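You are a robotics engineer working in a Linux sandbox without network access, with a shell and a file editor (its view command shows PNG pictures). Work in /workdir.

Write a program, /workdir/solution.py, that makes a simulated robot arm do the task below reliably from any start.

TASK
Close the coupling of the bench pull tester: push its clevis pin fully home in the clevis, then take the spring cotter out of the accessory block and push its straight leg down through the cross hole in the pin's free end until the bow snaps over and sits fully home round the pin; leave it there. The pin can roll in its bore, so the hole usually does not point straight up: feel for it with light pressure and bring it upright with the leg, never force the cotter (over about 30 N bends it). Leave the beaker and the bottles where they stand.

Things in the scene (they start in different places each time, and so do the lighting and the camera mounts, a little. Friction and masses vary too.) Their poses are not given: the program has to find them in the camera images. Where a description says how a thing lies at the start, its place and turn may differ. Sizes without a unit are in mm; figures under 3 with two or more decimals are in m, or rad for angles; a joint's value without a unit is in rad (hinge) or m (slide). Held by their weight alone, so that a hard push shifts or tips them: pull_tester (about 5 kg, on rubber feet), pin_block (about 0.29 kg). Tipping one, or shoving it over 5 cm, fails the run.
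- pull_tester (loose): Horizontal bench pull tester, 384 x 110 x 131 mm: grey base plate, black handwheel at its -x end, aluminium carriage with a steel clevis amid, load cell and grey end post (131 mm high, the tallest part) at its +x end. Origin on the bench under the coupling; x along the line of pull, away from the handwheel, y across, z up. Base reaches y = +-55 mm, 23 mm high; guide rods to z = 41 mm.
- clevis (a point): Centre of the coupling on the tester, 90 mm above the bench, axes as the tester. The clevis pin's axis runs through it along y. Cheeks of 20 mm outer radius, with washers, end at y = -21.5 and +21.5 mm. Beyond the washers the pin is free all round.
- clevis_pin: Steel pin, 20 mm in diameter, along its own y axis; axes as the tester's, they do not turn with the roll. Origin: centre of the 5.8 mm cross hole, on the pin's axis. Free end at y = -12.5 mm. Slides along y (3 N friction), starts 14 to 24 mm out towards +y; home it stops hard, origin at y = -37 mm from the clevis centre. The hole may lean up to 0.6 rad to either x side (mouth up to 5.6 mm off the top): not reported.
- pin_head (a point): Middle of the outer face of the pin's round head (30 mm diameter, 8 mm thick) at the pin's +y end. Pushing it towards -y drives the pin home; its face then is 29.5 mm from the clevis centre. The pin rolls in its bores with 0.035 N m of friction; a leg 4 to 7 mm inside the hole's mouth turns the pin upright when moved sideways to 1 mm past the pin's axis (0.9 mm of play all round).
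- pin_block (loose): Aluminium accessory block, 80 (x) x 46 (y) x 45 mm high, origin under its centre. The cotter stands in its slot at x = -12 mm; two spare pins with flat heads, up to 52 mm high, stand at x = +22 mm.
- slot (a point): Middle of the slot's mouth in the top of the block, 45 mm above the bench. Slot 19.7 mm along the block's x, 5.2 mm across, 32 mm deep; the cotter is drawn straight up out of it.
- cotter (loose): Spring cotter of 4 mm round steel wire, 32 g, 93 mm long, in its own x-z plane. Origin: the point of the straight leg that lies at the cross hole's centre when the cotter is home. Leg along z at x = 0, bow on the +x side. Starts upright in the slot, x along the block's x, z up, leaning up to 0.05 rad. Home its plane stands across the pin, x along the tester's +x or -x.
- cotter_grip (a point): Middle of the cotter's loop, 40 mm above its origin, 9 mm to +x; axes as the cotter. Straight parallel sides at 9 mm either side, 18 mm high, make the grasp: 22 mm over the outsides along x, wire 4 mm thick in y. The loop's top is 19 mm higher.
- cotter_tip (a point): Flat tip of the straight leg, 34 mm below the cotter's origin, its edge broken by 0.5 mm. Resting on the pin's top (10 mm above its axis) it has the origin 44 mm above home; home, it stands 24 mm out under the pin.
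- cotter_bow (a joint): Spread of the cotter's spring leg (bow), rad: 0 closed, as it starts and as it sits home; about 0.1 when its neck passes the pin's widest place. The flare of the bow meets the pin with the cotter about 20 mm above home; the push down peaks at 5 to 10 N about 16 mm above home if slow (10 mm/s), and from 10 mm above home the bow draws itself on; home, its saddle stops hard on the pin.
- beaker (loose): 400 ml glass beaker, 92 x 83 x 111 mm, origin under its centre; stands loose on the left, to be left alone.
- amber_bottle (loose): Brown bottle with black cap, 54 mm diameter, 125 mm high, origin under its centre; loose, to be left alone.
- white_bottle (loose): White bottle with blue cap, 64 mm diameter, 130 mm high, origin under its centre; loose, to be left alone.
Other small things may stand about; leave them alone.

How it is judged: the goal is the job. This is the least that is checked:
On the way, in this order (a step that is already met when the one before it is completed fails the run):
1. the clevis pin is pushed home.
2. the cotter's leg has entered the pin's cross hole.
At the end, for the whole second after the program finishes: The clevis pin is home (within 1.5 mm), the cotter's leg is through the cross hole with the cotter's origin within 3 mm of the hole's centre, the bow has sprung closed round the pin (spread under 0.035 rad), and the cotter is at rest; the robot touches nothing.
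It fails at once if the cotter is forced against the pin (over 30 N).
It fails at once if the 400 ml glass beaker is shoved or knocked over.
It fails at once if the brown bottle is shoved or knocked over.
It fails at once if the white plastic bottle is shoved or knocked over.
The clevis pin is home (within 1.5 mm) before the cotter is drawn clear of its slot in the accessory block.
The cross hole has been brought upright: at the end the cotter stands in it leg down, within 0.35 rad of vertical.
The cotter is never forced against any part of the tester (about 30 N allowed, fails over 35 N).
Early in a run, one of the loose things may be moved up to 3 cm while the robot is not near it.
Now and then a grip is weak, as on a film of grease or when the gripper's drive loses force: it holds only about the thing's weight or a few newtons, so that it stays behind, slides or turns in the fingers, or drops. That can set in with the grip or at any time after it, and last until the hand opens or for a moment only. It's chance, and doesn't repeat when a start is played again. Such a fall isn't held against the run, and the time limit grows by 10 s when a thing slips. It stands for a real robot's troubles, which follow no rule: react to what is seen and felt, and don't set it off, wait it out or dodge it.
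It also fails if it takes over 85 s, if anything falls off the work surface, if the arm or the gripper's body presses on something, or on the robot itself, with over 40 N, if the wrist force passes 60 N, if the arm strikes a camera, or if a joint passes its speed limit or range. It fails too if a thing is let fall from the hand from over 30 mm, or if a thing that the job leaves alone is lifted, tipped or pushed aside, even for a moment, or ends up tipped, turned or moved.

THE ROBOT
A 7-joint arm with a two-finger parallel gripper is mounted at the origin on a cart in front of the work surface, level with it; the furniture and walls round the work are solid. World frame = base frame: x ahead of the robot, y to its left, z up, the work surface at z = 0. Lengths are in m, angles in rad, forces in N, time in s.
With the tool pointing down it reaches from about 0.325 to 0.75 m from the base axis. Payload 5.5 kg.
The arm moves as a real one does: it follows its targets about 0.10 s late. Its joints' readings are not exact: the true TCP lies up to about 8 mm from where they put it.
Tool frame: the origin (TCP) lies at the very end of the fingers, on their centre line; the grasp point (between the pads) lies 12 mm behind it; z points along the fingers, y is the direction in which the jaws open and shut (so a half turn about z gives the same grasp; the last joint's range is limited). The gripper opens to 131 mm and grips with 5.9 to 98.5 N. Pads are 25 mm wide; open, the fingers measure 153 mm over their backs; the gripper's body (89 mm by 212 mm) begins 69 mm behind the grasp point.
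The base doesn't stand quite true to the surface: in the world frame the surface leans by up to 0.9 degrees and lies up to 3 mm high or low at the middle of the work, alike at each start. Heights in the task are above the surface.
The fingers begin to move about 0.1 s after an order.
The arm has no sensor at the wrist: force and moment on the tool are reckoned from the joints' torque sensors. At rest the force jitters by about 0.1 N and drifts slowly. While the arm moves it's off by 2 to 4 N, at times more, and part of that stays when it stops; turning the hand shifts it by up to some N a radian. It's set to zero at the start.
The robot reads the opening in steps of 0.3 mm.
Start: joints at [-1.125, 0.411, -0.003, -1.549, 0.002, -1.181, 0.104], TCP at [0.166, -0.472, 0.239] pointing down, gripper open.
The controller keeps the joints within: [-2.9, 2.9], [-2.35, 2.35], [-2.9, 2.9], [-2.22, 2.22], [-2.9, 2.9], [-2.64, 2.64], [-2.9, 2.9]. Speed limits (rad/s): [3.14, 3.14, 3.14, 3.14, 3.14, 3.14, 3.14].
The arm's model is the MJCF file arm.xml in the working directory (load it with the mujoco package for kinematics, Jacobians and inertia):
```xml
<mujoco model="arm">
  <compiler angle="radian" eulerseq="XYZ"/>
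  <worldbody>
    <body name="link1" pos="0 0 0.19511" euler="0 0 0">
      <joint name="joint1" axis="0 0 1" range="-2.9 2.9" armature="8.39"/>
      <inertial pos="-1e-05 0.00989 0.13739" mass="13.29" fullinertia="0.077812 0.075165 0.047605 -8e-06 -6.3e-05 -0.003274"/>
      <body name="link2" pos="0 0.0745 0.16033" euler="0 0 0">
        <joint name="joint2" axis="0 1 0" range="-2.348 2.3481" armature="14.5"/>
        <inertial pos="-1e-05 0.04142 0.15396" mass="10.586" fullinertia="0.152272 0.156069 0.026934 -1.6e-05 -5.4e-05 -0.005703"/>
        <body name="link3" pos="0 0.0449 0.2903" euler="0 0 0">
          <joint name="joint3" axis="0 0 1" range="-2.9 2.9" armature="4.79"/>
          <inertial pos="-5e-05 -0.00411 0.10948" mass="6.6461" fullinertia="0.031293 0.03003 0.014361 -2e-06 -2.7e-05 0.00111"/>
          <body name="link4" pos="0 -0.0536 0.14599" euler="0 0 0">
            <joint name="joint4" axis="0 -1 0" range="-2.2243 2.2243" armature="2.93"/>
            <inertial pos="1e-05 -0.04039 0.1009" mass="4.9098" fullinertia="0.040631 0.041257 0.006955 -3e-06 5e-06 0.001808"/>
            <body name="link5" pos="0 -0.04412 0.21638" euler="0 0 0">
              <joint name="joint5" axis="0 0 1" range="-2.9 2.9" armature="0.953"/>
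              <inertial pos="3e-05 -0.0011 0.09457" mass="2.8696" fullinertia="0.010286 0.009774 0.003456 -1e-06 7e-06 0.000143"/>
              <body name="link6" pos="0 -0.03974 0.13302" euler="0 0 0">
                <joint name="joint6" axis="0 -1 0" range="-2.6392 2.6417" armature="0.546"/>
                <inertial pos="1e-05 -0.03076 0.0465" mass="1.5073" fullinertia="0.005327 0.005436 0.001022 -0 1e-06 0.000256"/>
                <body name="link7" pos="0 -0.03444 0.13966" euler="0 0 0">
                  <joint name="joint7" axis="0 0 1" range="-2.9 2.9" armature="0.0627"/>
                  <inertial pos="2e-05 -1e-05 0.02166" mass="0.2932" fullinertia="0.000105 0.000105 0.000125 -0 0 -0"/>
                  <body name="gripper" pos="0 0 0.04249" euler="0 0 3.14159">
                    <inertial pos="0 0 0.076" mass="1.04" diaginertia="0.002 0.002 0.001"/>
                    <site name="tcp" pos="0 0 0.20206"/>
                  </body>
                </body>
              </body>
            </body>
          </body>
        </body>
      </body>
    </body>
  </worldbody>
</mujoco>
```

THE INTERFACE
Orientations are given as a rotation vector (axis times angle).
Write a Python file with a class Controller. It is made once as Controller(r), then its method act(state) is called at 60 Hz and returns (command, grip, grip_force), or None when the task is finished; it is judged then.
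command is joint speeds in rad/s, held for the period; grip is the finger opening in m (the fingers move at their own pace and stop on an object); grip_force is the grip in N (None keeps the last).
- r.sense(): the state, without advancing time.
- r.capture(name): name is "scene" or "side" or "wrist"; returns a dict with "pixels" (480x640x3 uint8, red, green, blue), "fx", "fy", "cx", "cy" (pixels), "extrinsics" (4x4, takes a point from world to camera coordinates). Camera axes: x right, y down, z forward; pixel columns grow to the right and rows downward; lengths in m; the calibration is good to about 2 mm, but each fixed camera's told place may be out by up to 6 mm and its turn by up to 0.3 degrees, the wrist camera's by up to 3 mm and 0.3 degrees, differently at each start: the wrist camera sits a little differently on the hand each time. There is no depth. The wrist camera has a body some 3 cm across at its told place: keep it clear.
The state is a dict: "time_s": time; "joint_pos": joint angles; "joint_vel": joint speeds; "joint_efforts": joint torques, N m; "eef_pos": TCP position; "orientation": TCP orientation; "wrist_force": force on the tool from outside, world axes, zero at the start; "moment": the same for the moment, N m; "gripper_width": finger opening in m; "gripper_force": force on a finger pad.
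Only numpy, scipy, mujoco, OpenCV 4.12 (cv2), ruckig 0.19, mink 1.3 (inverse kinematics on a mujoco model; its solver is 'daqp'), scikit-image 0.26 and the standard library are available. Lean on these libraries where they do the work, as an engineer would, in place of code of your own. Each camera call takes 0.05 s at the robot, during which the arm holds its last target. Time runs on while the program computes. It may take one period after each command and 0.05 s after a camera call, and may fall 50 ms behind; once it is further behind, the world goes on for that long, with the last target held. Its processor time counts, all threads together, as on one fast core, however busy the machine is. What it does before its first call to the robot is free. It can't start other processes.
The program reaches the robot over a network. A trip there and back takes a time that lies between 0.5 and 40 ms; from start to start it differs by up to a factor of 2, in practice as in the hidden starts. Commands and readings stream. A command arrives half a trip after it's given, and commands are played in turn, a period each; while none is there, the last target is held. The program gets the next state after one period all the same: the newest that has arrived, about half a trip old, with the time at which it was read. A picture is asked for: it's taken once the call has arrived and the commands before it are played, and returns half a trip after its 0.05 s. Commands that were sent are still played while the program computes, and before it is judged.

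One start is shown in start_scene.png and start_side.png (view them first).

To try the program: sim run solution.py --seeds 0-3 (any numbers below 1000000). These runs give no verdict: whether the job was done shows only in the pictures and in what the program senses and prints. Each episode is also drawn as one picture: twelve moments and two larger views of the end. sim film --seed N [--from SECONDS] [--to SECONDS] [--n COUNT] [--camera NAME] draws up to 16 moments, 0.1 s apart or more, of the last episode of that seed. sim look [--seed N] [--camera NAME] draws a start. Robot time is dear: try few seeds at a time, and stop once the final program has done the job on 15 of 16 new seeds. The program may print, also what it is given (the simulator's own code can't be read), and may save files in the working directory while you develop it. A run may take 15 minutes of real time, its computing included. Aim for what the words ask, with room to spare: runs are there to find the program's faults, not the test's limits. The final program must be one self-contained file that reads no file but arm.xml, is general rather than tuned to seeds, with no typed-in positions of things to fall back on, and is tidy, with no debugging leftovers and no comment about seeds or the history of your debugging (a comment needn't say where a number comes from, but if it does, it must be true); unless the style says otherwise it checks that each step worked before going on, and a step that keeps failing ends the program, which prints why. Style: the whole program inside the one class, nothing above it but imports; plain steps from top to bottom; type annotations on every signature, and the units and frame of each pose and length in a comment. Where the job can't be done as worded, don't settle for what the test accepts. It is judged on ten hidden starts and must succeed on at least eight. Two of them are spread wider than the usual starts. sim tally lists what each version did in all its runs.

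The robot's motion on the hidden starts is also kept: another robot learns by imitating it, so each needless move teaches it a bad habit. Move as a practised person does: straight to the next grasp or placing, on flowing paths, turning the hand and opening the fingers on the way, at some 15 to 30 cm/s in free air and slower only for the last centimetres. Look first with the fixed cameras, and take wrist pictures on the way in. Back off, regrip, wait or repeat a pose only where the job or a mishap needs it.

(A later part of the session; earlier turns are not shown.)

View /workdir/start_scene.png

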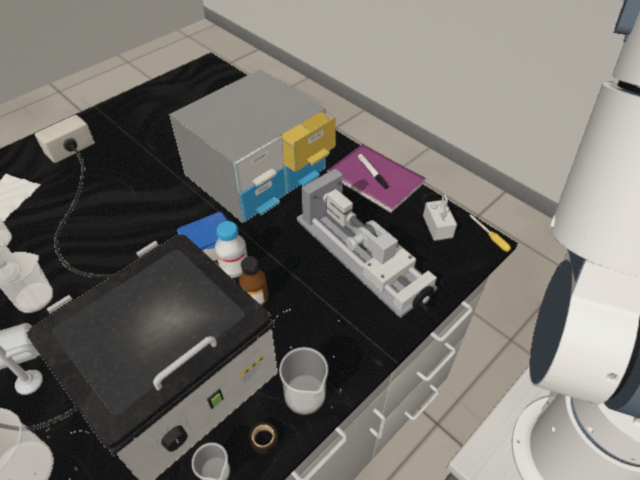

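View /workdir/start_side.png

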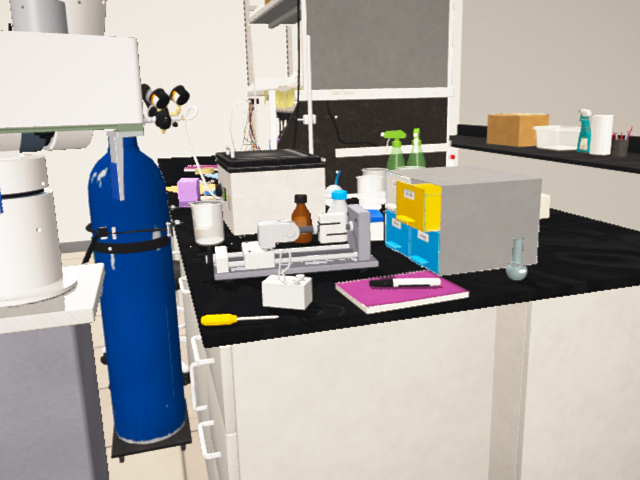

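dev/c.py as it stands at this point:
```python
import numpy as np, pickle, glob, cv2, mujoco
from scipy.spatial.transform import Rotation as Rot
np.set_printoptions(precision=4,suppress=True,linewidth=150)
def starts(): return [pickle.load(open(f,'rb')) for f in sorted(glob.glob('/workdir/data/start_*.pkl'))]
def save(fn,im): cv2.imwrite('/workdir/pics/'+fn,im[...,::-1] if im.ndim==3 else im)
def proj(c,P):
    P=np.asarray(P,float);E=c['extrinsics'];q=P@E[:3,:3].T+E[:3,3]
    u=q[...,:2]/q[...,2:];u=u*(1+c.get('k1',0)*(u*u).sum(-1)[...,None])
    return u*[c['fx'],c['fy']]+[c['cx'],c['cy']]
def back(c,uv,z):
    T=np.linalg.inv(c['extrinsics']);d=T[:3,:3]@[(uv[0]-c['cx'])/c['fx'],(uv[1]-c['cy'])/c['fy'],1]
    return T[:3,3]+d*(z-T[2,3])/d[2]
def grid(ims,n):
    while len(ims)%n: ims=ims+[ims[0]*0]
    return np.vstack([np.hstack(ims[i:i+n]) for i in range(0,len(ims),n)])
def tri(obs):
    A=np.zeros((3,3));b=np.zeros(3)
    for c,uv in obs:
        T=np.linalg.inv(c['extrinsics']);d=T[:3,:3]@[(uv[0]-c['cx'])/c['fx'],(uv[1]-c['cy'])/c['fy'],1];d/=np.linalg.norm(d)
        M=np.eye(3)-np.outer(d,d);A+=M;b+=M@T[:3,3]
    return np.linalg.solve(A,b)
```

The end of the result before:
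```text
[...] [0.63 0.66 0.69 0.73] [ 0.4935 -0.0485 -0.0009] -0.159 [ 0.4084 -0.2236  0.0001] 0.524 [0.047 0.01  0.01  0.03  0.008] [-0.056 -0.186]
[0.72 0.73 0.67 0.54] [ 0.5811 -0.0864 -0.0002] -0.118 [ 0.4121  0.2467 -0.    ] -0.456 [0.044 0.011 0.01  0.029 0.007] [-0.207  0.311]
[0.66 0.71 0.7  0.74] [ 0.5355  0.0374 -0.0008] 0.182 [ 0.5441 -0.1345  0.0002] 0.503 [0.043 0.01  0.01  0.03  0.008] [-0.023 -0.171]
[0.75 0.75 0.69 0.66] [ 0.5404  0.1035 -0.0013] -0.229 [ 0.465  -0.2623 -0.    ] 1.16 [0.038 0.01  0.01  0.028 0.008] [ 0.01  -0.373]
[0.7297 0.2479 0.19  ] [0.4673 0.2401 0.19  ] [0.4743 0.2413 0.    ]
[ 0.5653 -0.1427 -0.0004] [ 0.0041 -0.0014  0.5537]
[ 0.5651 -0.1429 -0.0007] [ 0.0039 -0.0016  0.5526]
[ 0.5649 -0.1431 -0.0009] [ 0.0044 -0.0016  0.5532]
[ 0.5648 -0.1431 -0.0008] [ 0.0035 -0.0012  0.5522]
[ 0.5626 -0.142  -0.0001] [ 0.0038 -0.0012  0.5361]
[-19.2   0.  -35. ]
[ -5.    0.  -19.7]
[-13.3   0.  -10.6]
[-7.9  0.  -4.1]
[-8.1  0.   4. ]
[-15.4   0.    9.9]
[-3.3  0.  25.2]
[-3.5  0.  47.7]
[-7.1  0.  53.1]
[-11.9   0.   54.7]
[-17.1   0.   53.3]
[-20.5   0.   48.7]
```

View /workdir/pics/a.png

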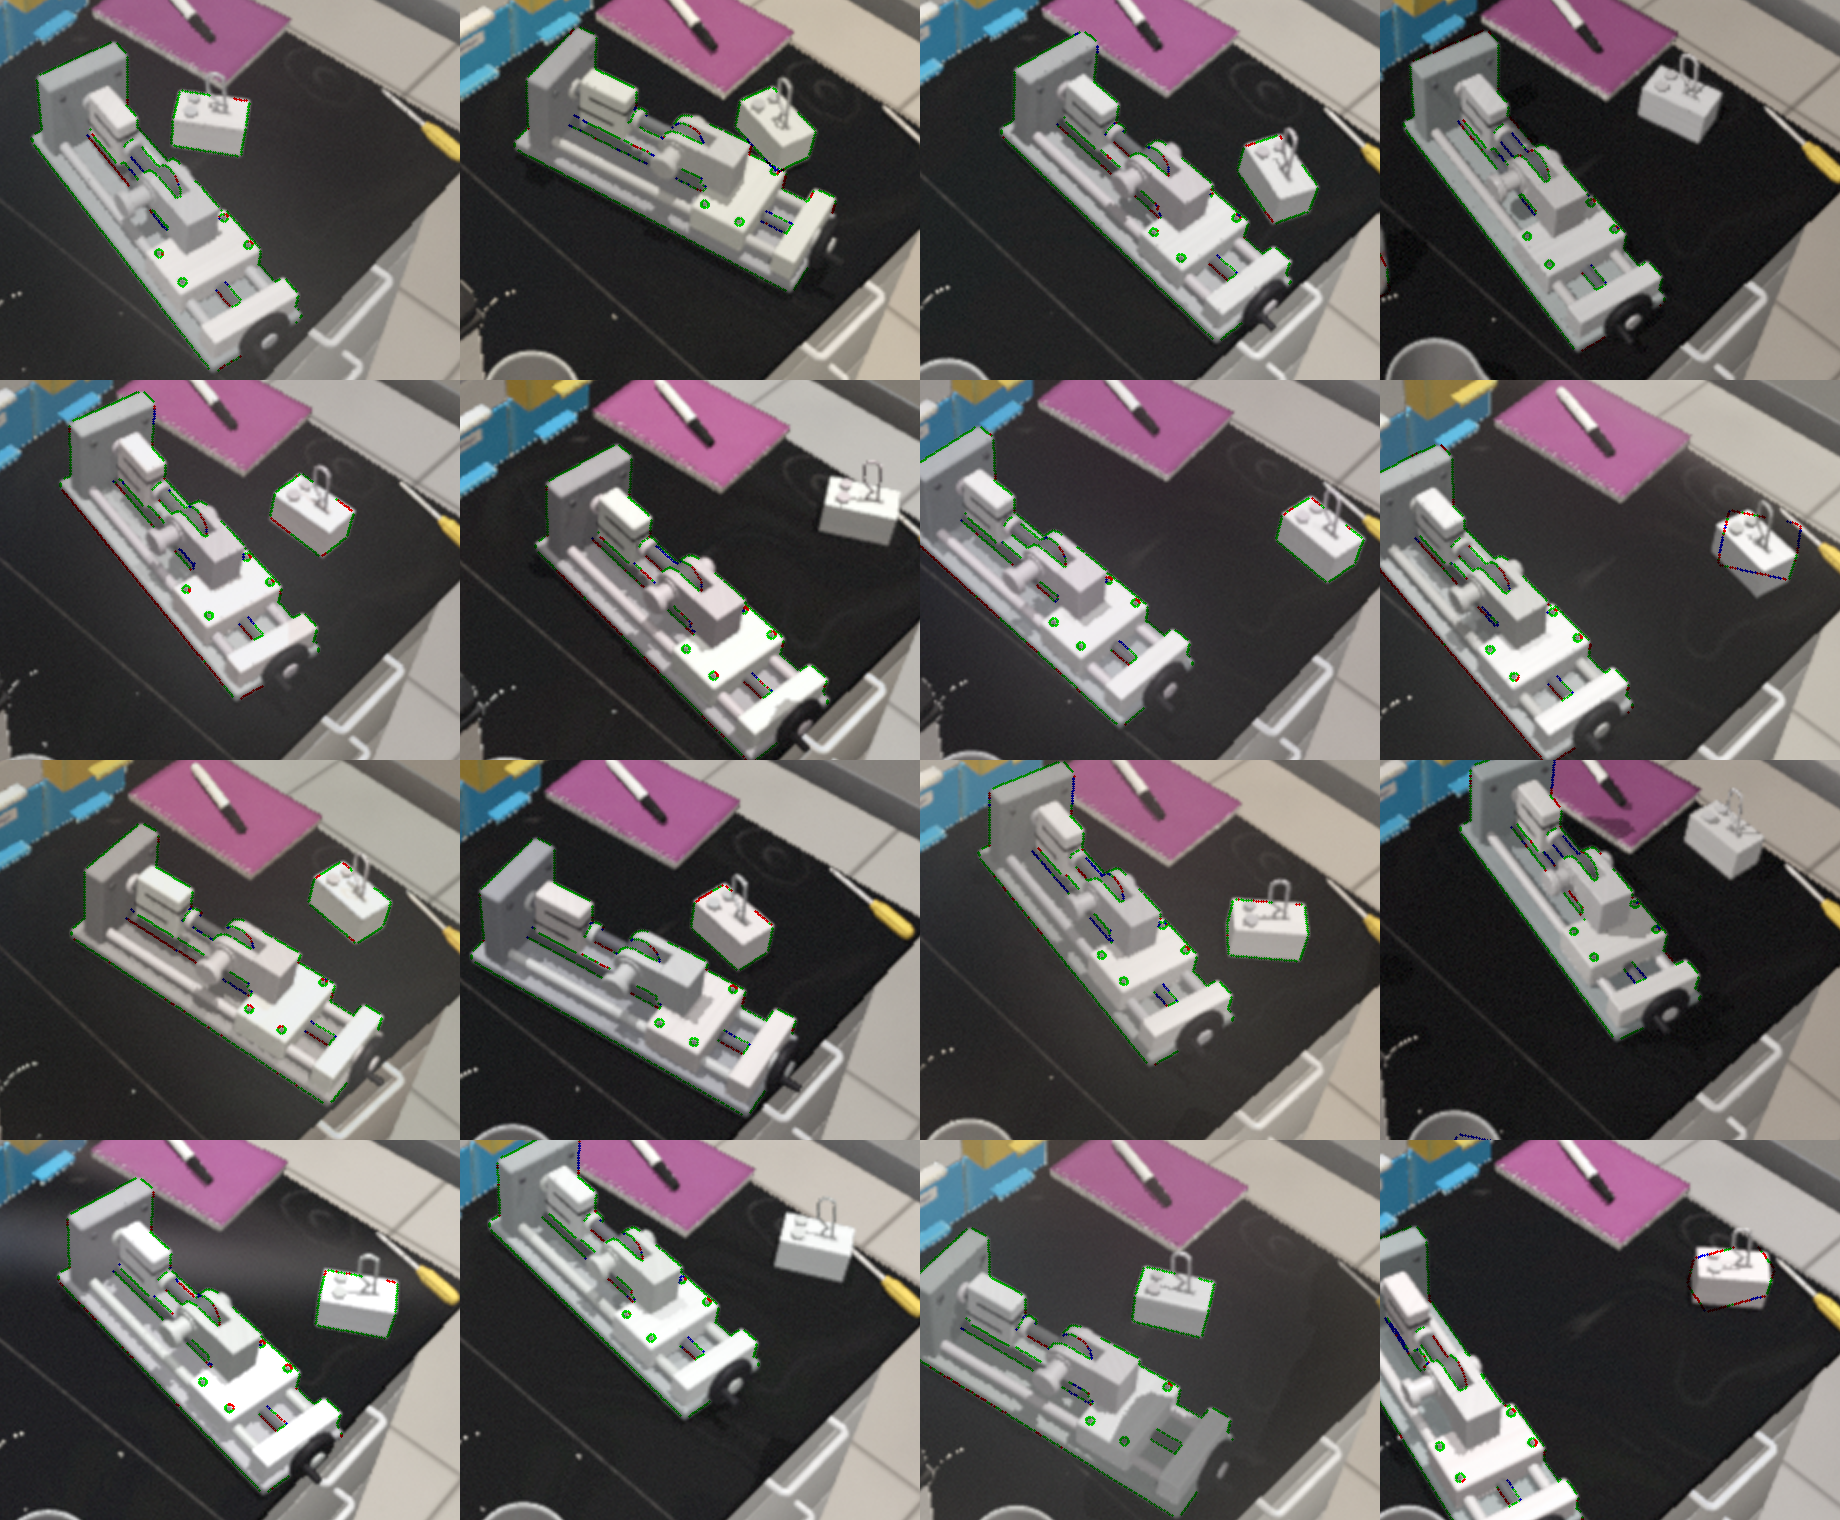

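```bash
cd /workdir; cat > solution.py <<'E'
import itertools
from collections import deque
from collections.abc import Generator, Sequence
from types import SimpleNamespace
from typing import Any

import cv2
import mink
import mujoco
import numpy as np
import ruckig
from scipy.spatial.transform import Rotation


class Controller:
    """Pushes the clevis pin home and secures it with the spring cotter.

    Lengths are in m and angles in rad unless a comment says mm. A pose is a 4x4
    matrix from a thing's own frame to the world unless a comment says otherwise.
    The steps are generators: each yield is one control period.
    """

    Step = Generator[None, None, Any]
    View = dict[str, Any]

    class Failure(Exception):
        """A step cannot be completed."""

    DT = 1 / 60  # s, control period
    LAG = 7  # periods from a command to the reading that shows it
    START = (-1.125, 0.411, -0.003, -1.549, 0.002, -1.181, 0.104)  # rad, first joint target
    # Tool axes in a thing's frame: fingers down, jaws along x, wrist camera on the -y side.
    DOWN = np.array([[0.0, -1.0, 0.0], [-1.0, 0.0, 0.0], [0.0, 0.0, -1.0]])
    PAD_X = -0.0035  # m, tool frame: middle of the pads as the wrist camera sees it
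    HOLE = np.array([0.0, -0.037, 0.090])  # m, tester frame: centre of the cross hole, pin home
    TIP = np.array([0.0, 0.0, -0.034])  # m, cotter frame: tip of the straight leg
    SEAT = np.array([-0.0205, 0.0, 0.047])  # m, block frame: origin of the cotter, upright in its slot
    GRASP = np.array([0.009, 0.0, 0.028])  # m, cotter frame: fingertips when the loop is held

    # Solids in mm, each in its thing's frame: (kind, tone, a, b, radius). A box has the
    # corners a and b and edges rounded by the radius; a cylinder or capsule runs from a to b.
    # The tone is 1 for light, -1 for dark like the bench, 0 for a part that only hides others.
    TESTER = [
        ("box", 1, (-164.8, -55, 8), (185.5, 55, 23), 3.8),  # base
        ("box", 1, (141.5, -50, 20), (169.1, 50, 131), 3.6),  # end post
        ("box", 1, (-159, -50, 20), (-134.4, 50, 54.3), 2.6),  # bearing block
        ("box", 1, (-100.8, -49, 24), (-39.3, 49, 58.9), 1.7),  # carriage
        ("box", 1, (-66.7, -19, 58), (-32.8, 19, 111), 1),  # clevis body
        ("box", 1, (-34, -19, 70), (0, -8.8, 110), 0),  # cheeks
        ("box", 1, (-34, 8.8, 70), (0, 19, 110), 0),
        ("cylinder", 1, (0, -19, 90), (0, -8.8, 90), 20),
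        ("cylinder", 1, (0, 8.8, 90), (0, 19, 90), 20),
        ("cylinder", -1, (0, -6.8, 90), (0, 6.8, 90), 18.6),  # eye
        ("cylinder", -1, (10, 0, 90), (140, 0, 90), 7.5),  # pull rod
        ("cylinder", 1, (52.6, 0, 90), (60, 0, 90), 11.3),  # lock nuts
        ("cylinder", 0, (127, 0, 90), (142, 0, 90), 11.3),
        ("box", 1, (66.3, -12.8, 59), (124.4, 12.8, 121.3), 3),  # load cell
        ("cylinder", -1, (-140, 0, 34.5), (145, 0, 34.5), 6),  # lead screw
        ("cylinder", 1, (-140, -35.6, 35), (145, -35.6, 35), 6),  # guide rods
        ("cylinder", 1, (-140, 35.6, 35), (145, 35.6, 35), 6),
        ("cylinder", 0, (-199, 0, 40), (-160, 0, 40), 30),  # handwheel
        ("cylinder", 0, (0, -49.5, 90), (0, 21.5, 90), 10),  # room of the sliding pin
        ("cylinder", 0, (0, 21.5, 90), (0, 53.5, 90), 15),
        *[("cylinder", -1, (x, y, 58), (x, y, 62), 3.8) for x in (-50, -90) for y in (-40, 40)],  # bolts
    ]
    BLOCK = [("box", 1, (-40, -23, 0), (40, 23, 45), 0.5), ("capsule", 0, (-12, 0, 50), (-8, 0, 95), 12)]
    # Centre line (x, z) of the cotter's wire in mm, from the top of the leg to the bow's flare.
    WIRE = [(0, 49), (2.6, 54.6), (9, 57), (15.4, 54.6), (18, 49), (18, 28), (4.5, 11),
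            (11.7, 4.5), (11.7, -4), (6, -10.5), (14.3, -19.5)]

    def __init__(self, r: Any) -> None:
        self.robot = r
        model = mujoco.MjModel.from_xml_path("arm.xml")
        self.arm = mink.Configuration(model, np.array(self.START))
        self.reach = mink.FrameTask("tcp", "site", position_cost=1.0, orientation_cost=0.5)
        self.posture = mink.PostureTask(model, cost=[0, 0, 0.003, 0, 0, 0, 0])
        self.posture.set_target(np.zeros(7))
        self.planner = ruckig.Ruckig(6, self.DT)
        self.plan, self.planned = ruckig.InputParameter(6), ruckig.OutputParameter(6)
        self.plan.synchronization = ruckig.Synchronization.Phase
        self.plan.max_acceleration = [1.0] * 3 + [4.0] * 3
        self.plan.max_jerk = [8.0] * 3 + [30.0] * 3
        self.halt(self.arm.get_transform_frame_to_world("tcp", "site").as_matrix())
        self.sent = deque([self.target] * 20, maxlen=20)  # recent TCP targets
        self.forces = deque(maxlen=8)  # N, world: recent wrist forces
        self.trim = np.zeros(3)  # m, world: added to the target against the arm's friction
        self.trimming = False
        self.opening, self.squeeze = 0.131, 60.0  # m, N
        self.tester_shape = self.shape(self.TESTER, 3.0)
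        self.block_shape = self.shape(self.BLOCK, 2.0)
        wire = [(x, 0, z) for x, z in self.WIRE]
        self.cotter_shape = self.shape(
            [("cylinder", 1, (0, 0, -34), wire[0], 2)]
            + [("capsule", 1, a, b, 2) for a, b in itertools.pairwise(wire)], 1.5)
        self.steps = self.job()

    def act(self, state: dict[str, Any]) -> tuple[np.ndarray, float, float] | None:
        """Advances the job by one period and steers the joints to its TCP target."""
        self.state = state
        self.forces.append(np.array(state["wrist_force"]))
        try:
            next(self.steps)
        except StopIteration:
            return None
        except self.Failure as failure:
            print(f"Stopped: {failure}")
            return None
        self.sent.append(self.target)
        if self.trimming and np.linalg.norm(self.target[:3, 3] - self.sent[-12][:3, 3]) < 0.004:
            error = self.sent[-1 - self.LAG][:3, 3] - state["eef_pos"]
            self.trim = np.clip(self.trim + 3.0 * self.DT * error, -0.002, 0.002)
        self.reach.set_target(mink.SE3.from_matrix(self.pose(self.trim) @ self.target))
        speeds = mink.solve_ik(self.arm, [self.reach, self.posture], self.DT, "daqp", 1e-8)
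        speeds /= max(1.0, np.abs(speeds).max() / 2.2)
        self.arm.integrate_inplace(speeds, self.DT)
        return speeds, self.opening, self.squeeze

    # ---------------------------------------------------------------- the job

    def job(self) -> Step:
        self.survey()
        yield from self.push_pin()
        yield from self.take_cotter()
        yield from self.enter_hole()
        yield from self.push_cotter()
        yield from self.let_go()

    def survey(self) -> None:
        """Finds the tester and the block anywhere within reach, with the scene camera."""
        wrist = self.robot.capture("wrist")
        self.mount = wrist["extrinsics"] @ self.tcp()  # tool frame to wrist camera
        view = self.look("scene")
        middle = self.pose((0.54, 0.0, 0.0))  # middle of the arm's reach
        rough = self.search(view, self.tester_shape, middle, (0.21, 0.33, 0.8), 0.015, 0.1, 0.018)[0]
        self.tester, match = self.refind(view, self.tester_shape, rough, 0.024, 0.12)
        if match < 0.4:
            raise self.Failure("the tester is not in the scene camera's picture")
        for part in range(len(self.TESTER)):
            points = self.tester_shape.point[self.tester_shape.part == part]
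            outline = cv2.convexHull(self.project(view, self.apply(self.tester, points)).astype(np.int32))
            cv2.fillConvexPoly(view["log"], outline, float(np.percentile(view["log"][::8, ::8], 20)))
        spots = [spot for side in (-0.2, 0.2) for spot in self.search(
            view, self.block_shape, self.pose((0.54, side, 0.0)), (0.24, 0.2, 1.2), 0.01, 0.6, 0.012, 3)]
        self.block, match = max((self.refind(view, self.block_shape, self.pose(spot[:3, 3]), 0.016, 1.5)
                                 for spot in spots), key=lambda found: found[1])
        if match < 0.4:
            raise self.Failure("the accessory block is not in the scene camera's picture")

    def push_pin(self) -> Step:
        """Pushes the head with the shut fingers; the hand leans over the tester, away from the bottles."""
        def hand(y: float, z: float) -> np.ndarray:  # fingertips at y and z in the tester's frame
            return self.tester @ self.pose((0.0, y + self.PAD_X, z), (0.25, 0.0, 0.0)) @ self.pose(turn=self.DOWN)

        self.opening = 0.0
        for _ in range(3):
            yield from self.move(hand(0.060, 0.150), 0.30)
            self.find_tester(self.look())
            yield from self.move(hand(0.078, 0.122), 0.20, blend=0.015)
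            if (yield from self.move(hand(0.078, 0.090), 0.15, blend=0.004, guard=12.0)):
                continue
            yield from self.move(hand(0.051, 0.090), 0.05, blend=0.002, guard=14.0)
            stopped = yield from self.move(hand(0.037, 0.090), 0.012, guard=7.0)
            view = self.look()
            self.find_tester(view)
            self.lean, out, match = self.find_hole(view)
            yield from self.move(self.tester @ self.pose((0.0, 0.006, 0.030)) @ np.linalg.inv(self.tester)
                                 @ self.target, 0.20, blend=0.012)
            if stopped and abs(out) < 0.001:
                return
        raise self.Failure("the pin does not go home")

    def take_cotter(self) -> Step:
        """Grips the loop, which sets the cotter upright, and draws it out of the slot."""
        def hand(height: float) -> np.ndarray:  # fingertips this far above the grasp
            return self.block @ self.pose(self.SEAT + self.GRASP + (0.0, self.PAD_X, height), self.DOWN)

        self.opening = 0.054
        yield from self.move(self.pose((0.0, 0.0, 0.045)) @ self.target, 0.25, blend=0.035)
        yield from self.move(hand(0.060), 0.28)
        self.find_block(self.look())
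        yield from self.move(hand(0.0), 0.12, guard=12.0)
        self.opening = 0.0
        while self.state["gripper_force"] < 0.8 * self.squeeze:
            yield
        view = self.look()
        self.find_block(view)
        self.held = np.linalg.inv(view["tool"]) @ self.block @ self.pose(self.SEAT)  # cotter frame to tool frame
        yield from self.move(hand(0.040), 0.10, blend=0.006)
        yield from self.move(self.pose(self.block[:3, 1] * 0.012) @ hand(0.095), 0.20)
        self.find_held(self.look())

    def enter_hole(self) -> Step:
        """Lowers the leg lightly into the hole's mouth and rolls the pin upright with it."""
        yield from self.move(self.carry(0.0096 * np.sin(self.lean), 0.026), 0.25)
        view = self.look()
        self.find_tester(view)
        self.find_held(view)
        self.find_hole(view)
        mouth = 0.0096 * np.sin(self.lean)
        self.trimming = True
        yield from self.move(self.carry(mouth, 0.014), 0.04, blend=0.001)
        yield from self.move(self.carry(mouth, 0.012), 0.005, blend=0.0003)
        blocked = yield from self.move(self.carry(mouth, 0.006), 0.006, guard=3.0)
        self.find_held(self.look())
        if blocked:
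            raise self.Failure("blocked")
        yield from self.move(self.carry(-0.0015 * np.sign(self.lean), 0.004), 0.010, guard=12.0)
        self.find_held(self.look())

    def push_cotter(self) -> Step:
        """Pushes the leg through until the bow has snapped over and its saddle stops on the pin."""
        yield from self.move(self.carry(0.0, 0.0), 0.015, blend=0.001, guard=10.0)
        self.trimming = False
        yield from self.move(self.carry(0.0, -0.013), 0.020, blend=0.001, guard=12.0)
        yield from self.move(self.carry(0.0, -0.029), 0.010, blend=0.001, guard=18.0)
        yield from self.move(self.carry(0.0, -0.038), 0.006, guard=8.0)
        self.find_held(self.look())

    def let_go(self) -> Step:
        """Opens the fingers and rises clear."""
        self.opening = 0.050
        while self.state["gripper_width"] < 0.030:
            yield
        yield from self.move(self.pose((0.0, 0.0, 0.060)) @ self.target, 0.20)
        self.look()

    def carry(self, x: float, z: float) -> np.ndarray:
        """TCP pose that holds the cotter upright, its tip at x and z from the hole's centre (tester axes)."""
        return self.tester @ self.pose(self.HOLE + (x, 0.0, z) - self.TIP) @ np.linalg.inv(self.held)

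    # ---------------------------------------------------------------- motion

    def move(self, goal: np.ndarray, speed: float, blend: float = 0.0, guard: float = np.inf) -> Step:
        """Moves the TCP towards a pose at a speed in m/s, handing over within `blend` of it.

        Stops and returns True if the force against the motion grows by `guard` N.
        """
        way = goal[:3, 3] - self.target[:3, 3]
        way /= np.linalg.norm(way) + 1e-9
        tare = np.mean(self.forces, axis=0)
        self.plan.target_position = self.coordinates(goal)
        self.plan.max_velocity = [*(speed * np.maximum(np.abs(way), 0.4)), 1.3, 1.3, 1.3]
        while True:
            result = self.planner.update(self.plan, self.planned)
            self.planned.pass_to_input(self.plan)
            now = self.planned.new_position
            self.target = self.pose(now[:3], Rotation.from_euler("ZXY", now[3:]).as_matrix() @ self.DOWN)
            yield
            if (tare - (self.forces[-1] + self.forces[-2]) / 2) @ way > guard:
                self.halt(self.sent[-self.LAG + 2])
                yield
                return True
            if result != ruckig.Result.Working or np.linalg.norm(goal[:3, 3] - now[:3]) < blend:
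                return False

    def halt(self, pose: np.ndarray) -> None:
        """Makes a TCP pose the target, at rest."""
        self.target = pose
        self.plan.current_position = self.coordinates(pose)
        self.plan.current_velocity = self.plan.current_acceleration = [0.0] * 6

    def tcp(self) -> np.ndarray:
        """The TCP pose as last read."""
        return self.pose(self.state["eef_pos"], self.state["orientation"])

    def coordinates(self, pose: np.ndarray) -> np.ndarray:
        """A TCP pose as its place and the yaw and two tilts from pointing down."""
        return np.r_[pose[:3, 3], Rotation.from_matrix(pose[:3, :3] @ self.DOWN.T).as_euler("ZXY")]

    @staticmethod
    def pose(place: Sequence[float] = (0, 0, 0), turn: Sequence[float] | np.ndarray = (0, 0, 0)) -> np.ndarray:
        """A pose from a place and a rotation vector or matrix."""
        turn = np.asarray(turn, float)
        result = np.eye(4)
        result[:3, :3] = turn if turn.ndim == 2 else cv2.Rodrigues(turn)[0]
        result[:3, 3] = place
        return result

    @staticmethod
    def apply(pose: np.ndarray, points: np.ndarray) -> np.ndarray:
        """Points carried through a pose."""
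        return points @ pose[:3, :3].T + pose[:3, 3]

    # ---------------------------------------------------------------- finding things

    def look(self, camera: str = "wrist") -> View:
        """Takes a picture. Its darkest colour channel tells bare metal from the bench and coloured things."""
        view = dict(self.robot.capture(camera))
        view["gray"] = view["pixels"].min(axis=2).astype(np.float32)
        view["log"] = np.log(cv2.GaussianBlur(view["gray"], (0, 0), 1.2) + 25)
        view["log"] -= view["log"].mean()
        view["free"] = np.zeros(view["gray"].shape, np.float32)
        view["free"][4:-4, 4:-4] = 1
        if camera == "wrist":
            view["tool"] = np.linalg.inv(view["extrinsics"]) @ self.mount
            gap = self.state["gripper_width"] / 2
            for side in (-1, 1):  # outline of a finger, tool frame
                finger = np.array([(x, side * y, z) for x in (-0.018, 0.014) for y, z in (
                    (gap - 0.003, 0.003), (gap + 0.012, 0.003), (gap + 0.022, -0.075), (gap - 0.003, -0.075))])
                pixels = self.project(view, self.apply(view["tool"], finger))
                cv2.fillConvexPoly(view["free"], cv2.convexHull(pixels.astype(np.int32)), 0)
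            view["free"][345:] = 0  # rows filled by the gripper's body
            view["log"] *= view["free"]
        return view

    def find_tester(self, view: View) -> None:
        """Updates the tester's pose from a wrist picture."""
        self.tester, match = self.refind(view, self.tester_shape, self.tester, 0.044, 0.12)
        if match < 0.4:
            raise self.Failure("the tester is not in the wrist camera's picture")

    def find_block(self, view: View) -> None:
        """Updates the block's pose from a wrist picture."""
        self.block, match = self.refind(view, self.block_shape, self.block, 0.044, 0.3)
        if match < 0.4:
            raise self.Failure("the accessory block is not in the wrist camera's picture")

    def find_hole(self, view: View) -> tuple[float, float, float]:
        """Returns the hole's lean, how far the pin stands out of home, and the share of the rim seen."""
        leans, outs = np.arange(-0.75, 0.751, 0.0125), np.arange(-0.0015, 0.006, 0.00015)
        around = np.linspace(0, 2 * np.pi, 40, endpoint=False)
        lean, out, around = np.meshgrid(leans, outs, around, indexing="ij", sparse=True)

        def ring(radius: float) -> np.ndarray:  # pixels of a circle drawn round the mouth
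            angle = lean + np.arcsin(radius * np.cos(around) / 0.010)
            points = np.broadcast_arrays(0.010 * np.sin(angle), out + radius * np.sin(around), 0.010 * np.cos(angle))
            return self.project(view, self.apply(self.tester, self.HOLE + np.stack(points, -1))).reshape(-1, 40, 2)

        gray = cv2.GaussianBlur(view["pixels"].astype(np.float32).mean(axis=2), (0, 0), 0.6)
        step = self.sample(gray, ring(0.0033)) - self.sample(gray, ring(0.0025))
        score = np.tanh(step / 5).mean(axis=1).reshape(len(leans), len(outs))
        i, j = np.unravel_index(cv2.GaussianBlur(score, (0, 0), 1.5).argmax(), score.shape)
        return leans[i], outs[j], score[i, j]

    def find_held(self, view: View) -> float:
        """Updates the cotter's pose in the hand from a wrist picture."""
        pose, match = self.fit(view, self.cotter_shape, view["tool"] @ self.held,
                               (0.002, 0.002, 0.0005, 0.04, 0.015, 0.02), (6, 4, 2, 2), faint=True)
        self.seen = np.linalg.inv(view["tool"]) @ pose
        if not self.trimming:
            self.held = self.seen
        return match

    # ---------------------------------------------------------------- matching solids to pictures

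    @staticmethod
    def shape(parts: list[tuple], spacing: float) -> SimpleNamespace:
        """Makes a ray-casting model of solids and samples the curves that can form their outline.

        A sample holds a point, the curve's direction, the normals of the two faces that meet
        there (zero along a round side), the radius that rounds it off, and its solid's number.
        """
        xml, rows = "", []
        for part, (kind, _, a, b, radius) in enumerate(parts):
            a, b, radius, step = np.array(a) / 1000, np.array(b) / 1000, radius / 1000, spacing / 1000
            if kind == "box":
                centre, half = (a + b) / 2, (b - a) / 2
                xml += '<geom type="box" pos="{} {} {}" size="{} {} {}"/>'.format(*centre, *(half - radius / 4))
                for axis, s, t in itertools.product(range(3), (-1, 1), (-1, 1)):
                    along, first, second = np.roll(np.eye(3), -axis, axis=0) * [[1], [s], [t]]
                    for u in np.linspace(-1, 1, int(2 * half[axis] / step) + 3)[1:-1]:
                        point = centre + (u * along + first + second) * (half - radius)
                        rows.append([*point, *along, *first, *second, radius, part])
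                continue
            xml += '<geom type="{}" fromto="{} {} {} {} {} {}" size="{}"/>'.format(kind, *a, *b, radius)
            length = np.linalg.norm(b - a)
            along = (b - a) / length
            for u, s in itertools.product(np.linspace(0, 1, int(length / step) + 3)[1:-1], (-1, 1)):
                rows.append([*(a + u * (b - a)), *(s * along), *np.zeros(6), radius, part])
            if kind == "cylinder":
                across = np.linalg.svd(along[None])[2][1:]
                angles = np.linspace(0, 2 * np.pi, max(16, int(2 * np.pi * radius / step)), endpoint=False)
                for angle, (end, s) in itertools.product(angles, ((a, -1), (b, 1))):
                    outward = np.array([np.cos(angle), np.sin(angle)]) @ across
                    rows.append([*(end + radius * outward), *np.cross(along, outward), *(s * along), *outward, 0, part])
        model = mujoco.MjModel.from_xml_string(f"<mujoco><worldbody>{xml}</worldbody></mujoco>")
        data = mujoco.MjData(model)
        mujoco.mj_forward(model, data)
        table = np.array(rows)
        return SimpleNamespace(
            model=model, data=data, point=table[:, :3], along=table[:, 3:6], first=table[:, 6:9],
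            second=table[:, 9:12], radius=table[:, 12:13], part=table[:, 13].astype(int),
            tone=np.array([part[1] for part in parts] + [-1]))

    @staticmethod
    def cast(shape: SimpleNamespace, eye: np.ndarray, points: np.ndarray) -> tuple[np.ndarray, np.ndarray]:
        """The solid (-1 for none) and the place hit by each ray from the eye to a point, shape's frame."""
        rays = points - eye
        rays /= np.linalg.norm(rays, axis=1, keepdims=True)
        part, distance = np.zeros(len(rays), np.int32), np.zeros(len(rays))
        mujoco.mj_multiRay(shape.model, shape.data, eye, rays.ravel(), None, 1, -1,
                           part, distance, None, len(rays), 10.0)
        return part, eye + rays * distance[:, None]

    def project(self, view: View, points: np.ndarray) -> np.ndarray:
        """Pixels (column, row) of world points."""
        seen = self.apply(view["extrinsics"], points)
        return seen[..., :2] / seen[..., 2:] * (view["fx"], view["fy"]) + (view["cx"], view["cy"])

    @staticmethod
    def sample(image: np.ndarray, pixels: np.ndarray) -> np.ndarray:
        """An image's values at a 2D array of pixels; zero outside it."""
        return cv2.remap(image, pixels.astype(np.float32), None, cv2.INTER_LINEAR)

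    def refind(self, view: View, shape: SimpleNamespace, guess: np.ndarray, span: float,
               turn: float) -> tuple[np.ndarray, float]:
        """Pose and match of a thing standing on the bench within `span` and `turn` of a guess."""
        size = np.ptp(shape.point[:, 0])
        rough = self.search(view, shape, guess, (span, span, turn), 0.004, 0.013 / size, 0.004 + size / 60)[0]
        if "tool" in view:
            return self.fit(view, shape, rough, (0.01, 0.01, 0.005, 0.006, 0.006, 0.1), (9, 5, 3, 2))
        return self.fit(view, shape, rough, (0.01, 0.01, 0.002, 0.003, 0.003, 0.2), (4, 3, 2))

    def search(self, view: View, shape: SimpleNamespace, guess: np.ndarray, spans: tuple[float, float, float],
               step: float, turn_step: float, cell: float, count: int = 1) -> list[np.ndarray]:
        """Slides and turns a shape on the bench; returns the poses where its tones fit the picture best.

        The spans are in world x, y and yaw; the tones are sampled on a grid of size `cell`.
        """
        eye = np.linalg.inv(view["extrinsics"] @ guess)[:3, 3]
        foot = eye + (shape.point - eye) * (eye[2] / (eye[2] - shape.point[:, 2:]))
        x, y = np.meshgrid(*(np.arange(foot[:, i].min() - 3 * cell, foot[:, i].max() + 3 * cell, cell) for i in (0, 1)))
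        points = np.stack([x, y, 0 * x], -1).reshape(-1, 3)
        part, hit = self.cast(shape, eye, points)
        points[part >= 0] = hit[part >= 0]
        near = cv2.dilate((part >= 0).reshape(x.shape).astype(np.uint8), np.ones((5, 5))).ravel() > 0
        keep = near & (shape.tone[part] != 0)
        points, tones = points[keep], shape.tone[part[keep]].astype(np.float32)
        tones = (tones - tones.mean()) / tones.std() / len(tones)

        shifts = np.stack(np.meshgrid(*(np.arange(-s, s + 1e-6, step) for s in spans[:2]), 0), -1).reshape(-1, 3)
        camera = np.array([[view["fx"], 0, view["cx"]], [0, view["fy"], view["cy"]], [0, 0, 1]]) @ view["extrinsics"][:3]
        moved = (shifts @ camera[:, :3].T).astype(np.float32)
        turns = np.linspace(-spans[2], spans[2], 2 * round(spans[2] / turn_step) + 1)
        scores = []
        for turn in turns:
            seen = self.apply(camera @ guess @ self.pose(turn=(0, 0, turn)), points).astype(np.float32)
            column, row, depth = (moved[:, i:i + 1] + seen[:, i] for i in range(3))
            values = cv2.remap(view["log"], column / depth, row / depth, cv2.INTER_NEAREST)
            scores.append(values @ tones / np.sqrt(values.var(axis=1) + 0.05))
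        scores, poses = np.array(scores), []
        for _ in range(count):
            i, j = np.unravel_index(scores.argmax(), scores.shape)
            poses.append(self.pose(shifts[j]) @ guess @ self.pose(turn=(0, 0, turns[i])))
            scores[:, np.linalg.norm(shifts - shifts[j], axis=1) < 0.05] = -1
        return poses

    def outline(self, view: View, shape: SimpleNamespace, pose: np.ndarray) -> tuple[np.ndarray, ...]:
        """Visible borders between light and dark: points and outward normals (shape's frame), inner tones."""
        eye = np.linalg.inv(view["extrinsics"] @ pose)[:3, 3]
        sight = shape.point - eye
        rim = (shape.first * sight).sum(axis=1) * (shape.second * sight).sum(axis=1) <= 0
        normals = np.cross(shape.along[rim], sight[rim])
        normals /= np.linalg.norm(normals, axis=1, keepdims=True)
        normals[(normals * (shape.first + shape.second)[rim]).sum(axis=1) < 0] *= -1
        points = shape.point[rim] + normals * shape.radius[rim]
        inner, _ = self.cast(shape, eye, points - 0.0015 * normals)
        outer, hit = self.cast(shape, eye, points + 0.0015 * normals)
        behind = np.linalg.norm(hit - eye, axis=1) > np.linalg.norm(points - eye, axis=1) - 0.001
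        keep = (inner == shape.part[rim]) & (shape.tone[inner] * shape.tone[outer] < 0) & ((outer < 0) | behind)
        keep &= self.sample(view["free"], self.project(view, self.apply(pose, points))[None])[0] > 0.99
        return points[keep], normals[keep], shape.tone[inner[keep]]

    def fit(self, view: View, shape: SimpleNamespace, guess: np.ndarray, spread: Sequence[float],
            ranges: Sequence[int], faint: bool = False) -> tuple[np.ndarray, float]:
        """Pulls a shape's outline onto the picture's edges; returns the pose and the share that matches.

        `spread` is the guess's uncertainty along and about its own axes; `ranges` says how many
        pixels each round looks to either side; `faint` also accepts weak edges of either sign.
        """
        change, prior = np.zeros(6), 1 / np.square(spread)

        def pixels(change: np.ndarray, points: np.ndarray) -> np.ndarray:
            return self.project(view, self.apply(guess @ self.pose(change[:3], change[3:]), points))

        for reach in ranges:
            points, normals, tones = self.outline(view, shape, guess @ self.pose(change[:3], change[3:]))
            if len(points) < 20:
                return guess, 0.0
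            start = pixels(change, points)
            across = pixels(change, points + 1e-4 * normals) - start
            across /= np.linalg.norm(across, axis=1, keepdims=True)

            offsets = np.arange(-reach - 1.5, reach + 1.6, 0.5)
            profile = self.sample(view["gray"], start[:, None] + offsets[:, None] * across[:, None])
            drop = (profile[:, :-4] - profile[:, 4:]) * tones[:, None]
            drop = np.abs(drop) if faint else drop
            contrast, offsets = drop / (profile[:, :-4] + profile[:, 4:] + 20), offsets[2:-2]
            rows = np.arange(len(points))[:, None]
            best = np.argmax((contrast * np.exp(-0.5 * (offsets / reach) ** 2))[:, 1:-1], axis=1)[:, None] + 1
            trust = np.clip(contrast[rows, best][:, 0] / (0.04 if faint else 0.2), 0, 1) ** 2
            window = np.clip(best + np.arange(-4, 5), 0, len(offsets) - 1)
            peak = np.maximum(drop[rows, window] - 0.5 * drop[rows, best], 0) + 1e-9
            miss = -(peak * offsets[window]).sum(axis=1) / peak.sum(axis=1)

            jacobian = np.stack([((pixels(change + 1e-5 * unit, points) - start) * across).sum(axis=1) / 1e-5
                                 for unit in np.eye(6)], axis=1)
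            step = np.zeros(6)
            for width in (reach, reach / 2, reach / 3, reach / 4):
                weighted = jacobian.T * (0.3 * trust / (1 + ((miss + jacobian @ step) / width) ** 2) ** 2)
                step = -np.linalg.solve(weighted @ jacobian + np.diag(prior), weighted @ miss + prior * change)
            change = change + step
        match = np.mean((np.abs(miss + jacobian @ step) < 0.8) & (trust > 0.3))
        return guess @ self.pose(change[:3], change[3:]), float(match)
E
cat > dev/off.py <<'E'
from c import *
import sys,os,time
os.chdir('/workdir');sys.path.insert(0,'/workdir')
from solution import Controller
class Fake:
    def __init__(s,d): s.d=d
    def capture(s,n): return s.d[n]
yaw=lambda T:round(float(np.arctan2(T[1,0],T[0,0])),3)
def draw(C,v,sh,T,f=2,col=(0,255,0),im=None):
    if im is None: im=cv2.resize(v['pixels'],None,fx=f,fy=f,interpolation=cv2.INTER_CUBIC)
    for uv in C.project(v,C.apply(T,C.outline(v,sh,T)[0])): cv2.circle(im,tuple(((uv+.5)*f).astype(int)),1,col,-1)
    return im
E
cd dev; cat > a.py <<'E'
from off import *
class C2(Controller):
    def refind(s,*a):
        r=super().refind(*a);s.m.append(round(r[1],2));return r
C=C2(None)
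for s in starts():
    C.robot=Fake(s);C.state=s['state'];C.m=[];t=time.time();C.survey()
    print(round(time.time()-t,2),C.tester[:3,3],yaw(C.tester),C.block[:3,3],yaw(C.block),C.m)
E
OMP_NUM_THREADS=1 OPENBLAS_NUM_THREADS=1 python a.py
```

```text
0.11 [ 0.5043 -0.0084 -0.002 ] -0.241 [ 0.5574 -0.15    0.0003] 0.533 [0.85, 0.99, 0.36, 0.28, 0.25, 0.25, 0.29]
0.1 [ 0.543  -0.0678 -0.0018] 0.224 [ 0.5188 -0.2028  0.0001] -0.226 [0.87, 0.84, 0.25, 0.26, 0.32, 0.27, 0.26]
0.1 [ 0.5012 -0.0665 -0.0008] -0.059 [ 0.4273 -0.2024  0.0001] -0.346 [0.87, 0.94, 0.44, 0.25, 0.3, 0.18, 0.27]
0.1 [ 0.5358 -0.0132 -0.002 ] -0.204 [ 0.5216 -0.2471  0.0002] 0.195 [0.88, 0.98, 0.34, 0.25, 0.36, 0.28, 0.3]
0.11 [ 0.5466 -0.0568 -0.0013] -0.2 [ 0.4941 -0.2118  0.0002] 0.002 [0.73, 0.96, 0.29, 0.43, 0.25, 0.31, 0.27]
0.1 [ 0.5026 -0.0267 -0.0008] -0.1 [ 0.6312 -0.2576  0.0003] -1.516 [0.83, 0.25, 0.27, 0.44, 0.32, 0.44, 0.29]
0.11 [ 0.5814  0.0206 -0.0004] -0.056 [ 0.4135 -0.2508  0.0003] -0.141 [0.86, 0.93, 0.49, 0.27, 0.34, 0.3, 0.27]
0.1 [ 0.562   0.0314 -0.0017] -0.137 [ 0.4273 -0.2456  0.0001] -0.211 [0.64, 1.0, 0.22, 0.43, 0.25, 0.31, 0.25]
0.1 [ 0.5051 -0.0713 -0.0007] 0.145 [ 0.494  -0.267   0.0002] -0.106 [0.84, 0.99, 0.29, 0.08, 0.31, 0.34, 0.22]
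0.1 [ 0.4951 -0.0194 -0.001 ] 0.14 [ 0.4806 -0.1676  0.0002] -0.167 [0.9, 0.95, 0.33, 0.43, 0.31, 0.44, 0.32]
0.1 [ 0.5672 -0.0677 -0.0006] -0.177 [ 0.4482 -0.2091  0.0002] 0.756 [0.81, 0.99, 0.31, 0.26, 0.28, 0.33, 0.26]
0.1 [ 0.5647 -0.0921 -0.0008] -0.23 [0.4972 0.2974 0.0002] -1.569 [0.83, 0.27, 0.18, 0.16, 0.29, 0.24, 0.41]
0.1 [ 0.4937 -0.0487 -0.0012] -0.159 [ 0.4085 -0.2237 -0.    ] 0.522 [0.87, 0.96, 0.31, 0.43, 0.36, 0.24, 0.26]
Traceback (most recent call last):
  File "/workdir/dev/a.py", line 7, in <module>
    C.robot=Fake(s);C.state=s['state'];C.m=[];t=time.time();C.survey()
                                                            ~~~~~~~~^^
  File "/workdir/solution.py", line 147, in survey
    raise self.Failure("the accessory block is not in the scene camera's picture")
solution.Controller.Failure: the accessory block is not in the scene camera's picture
```

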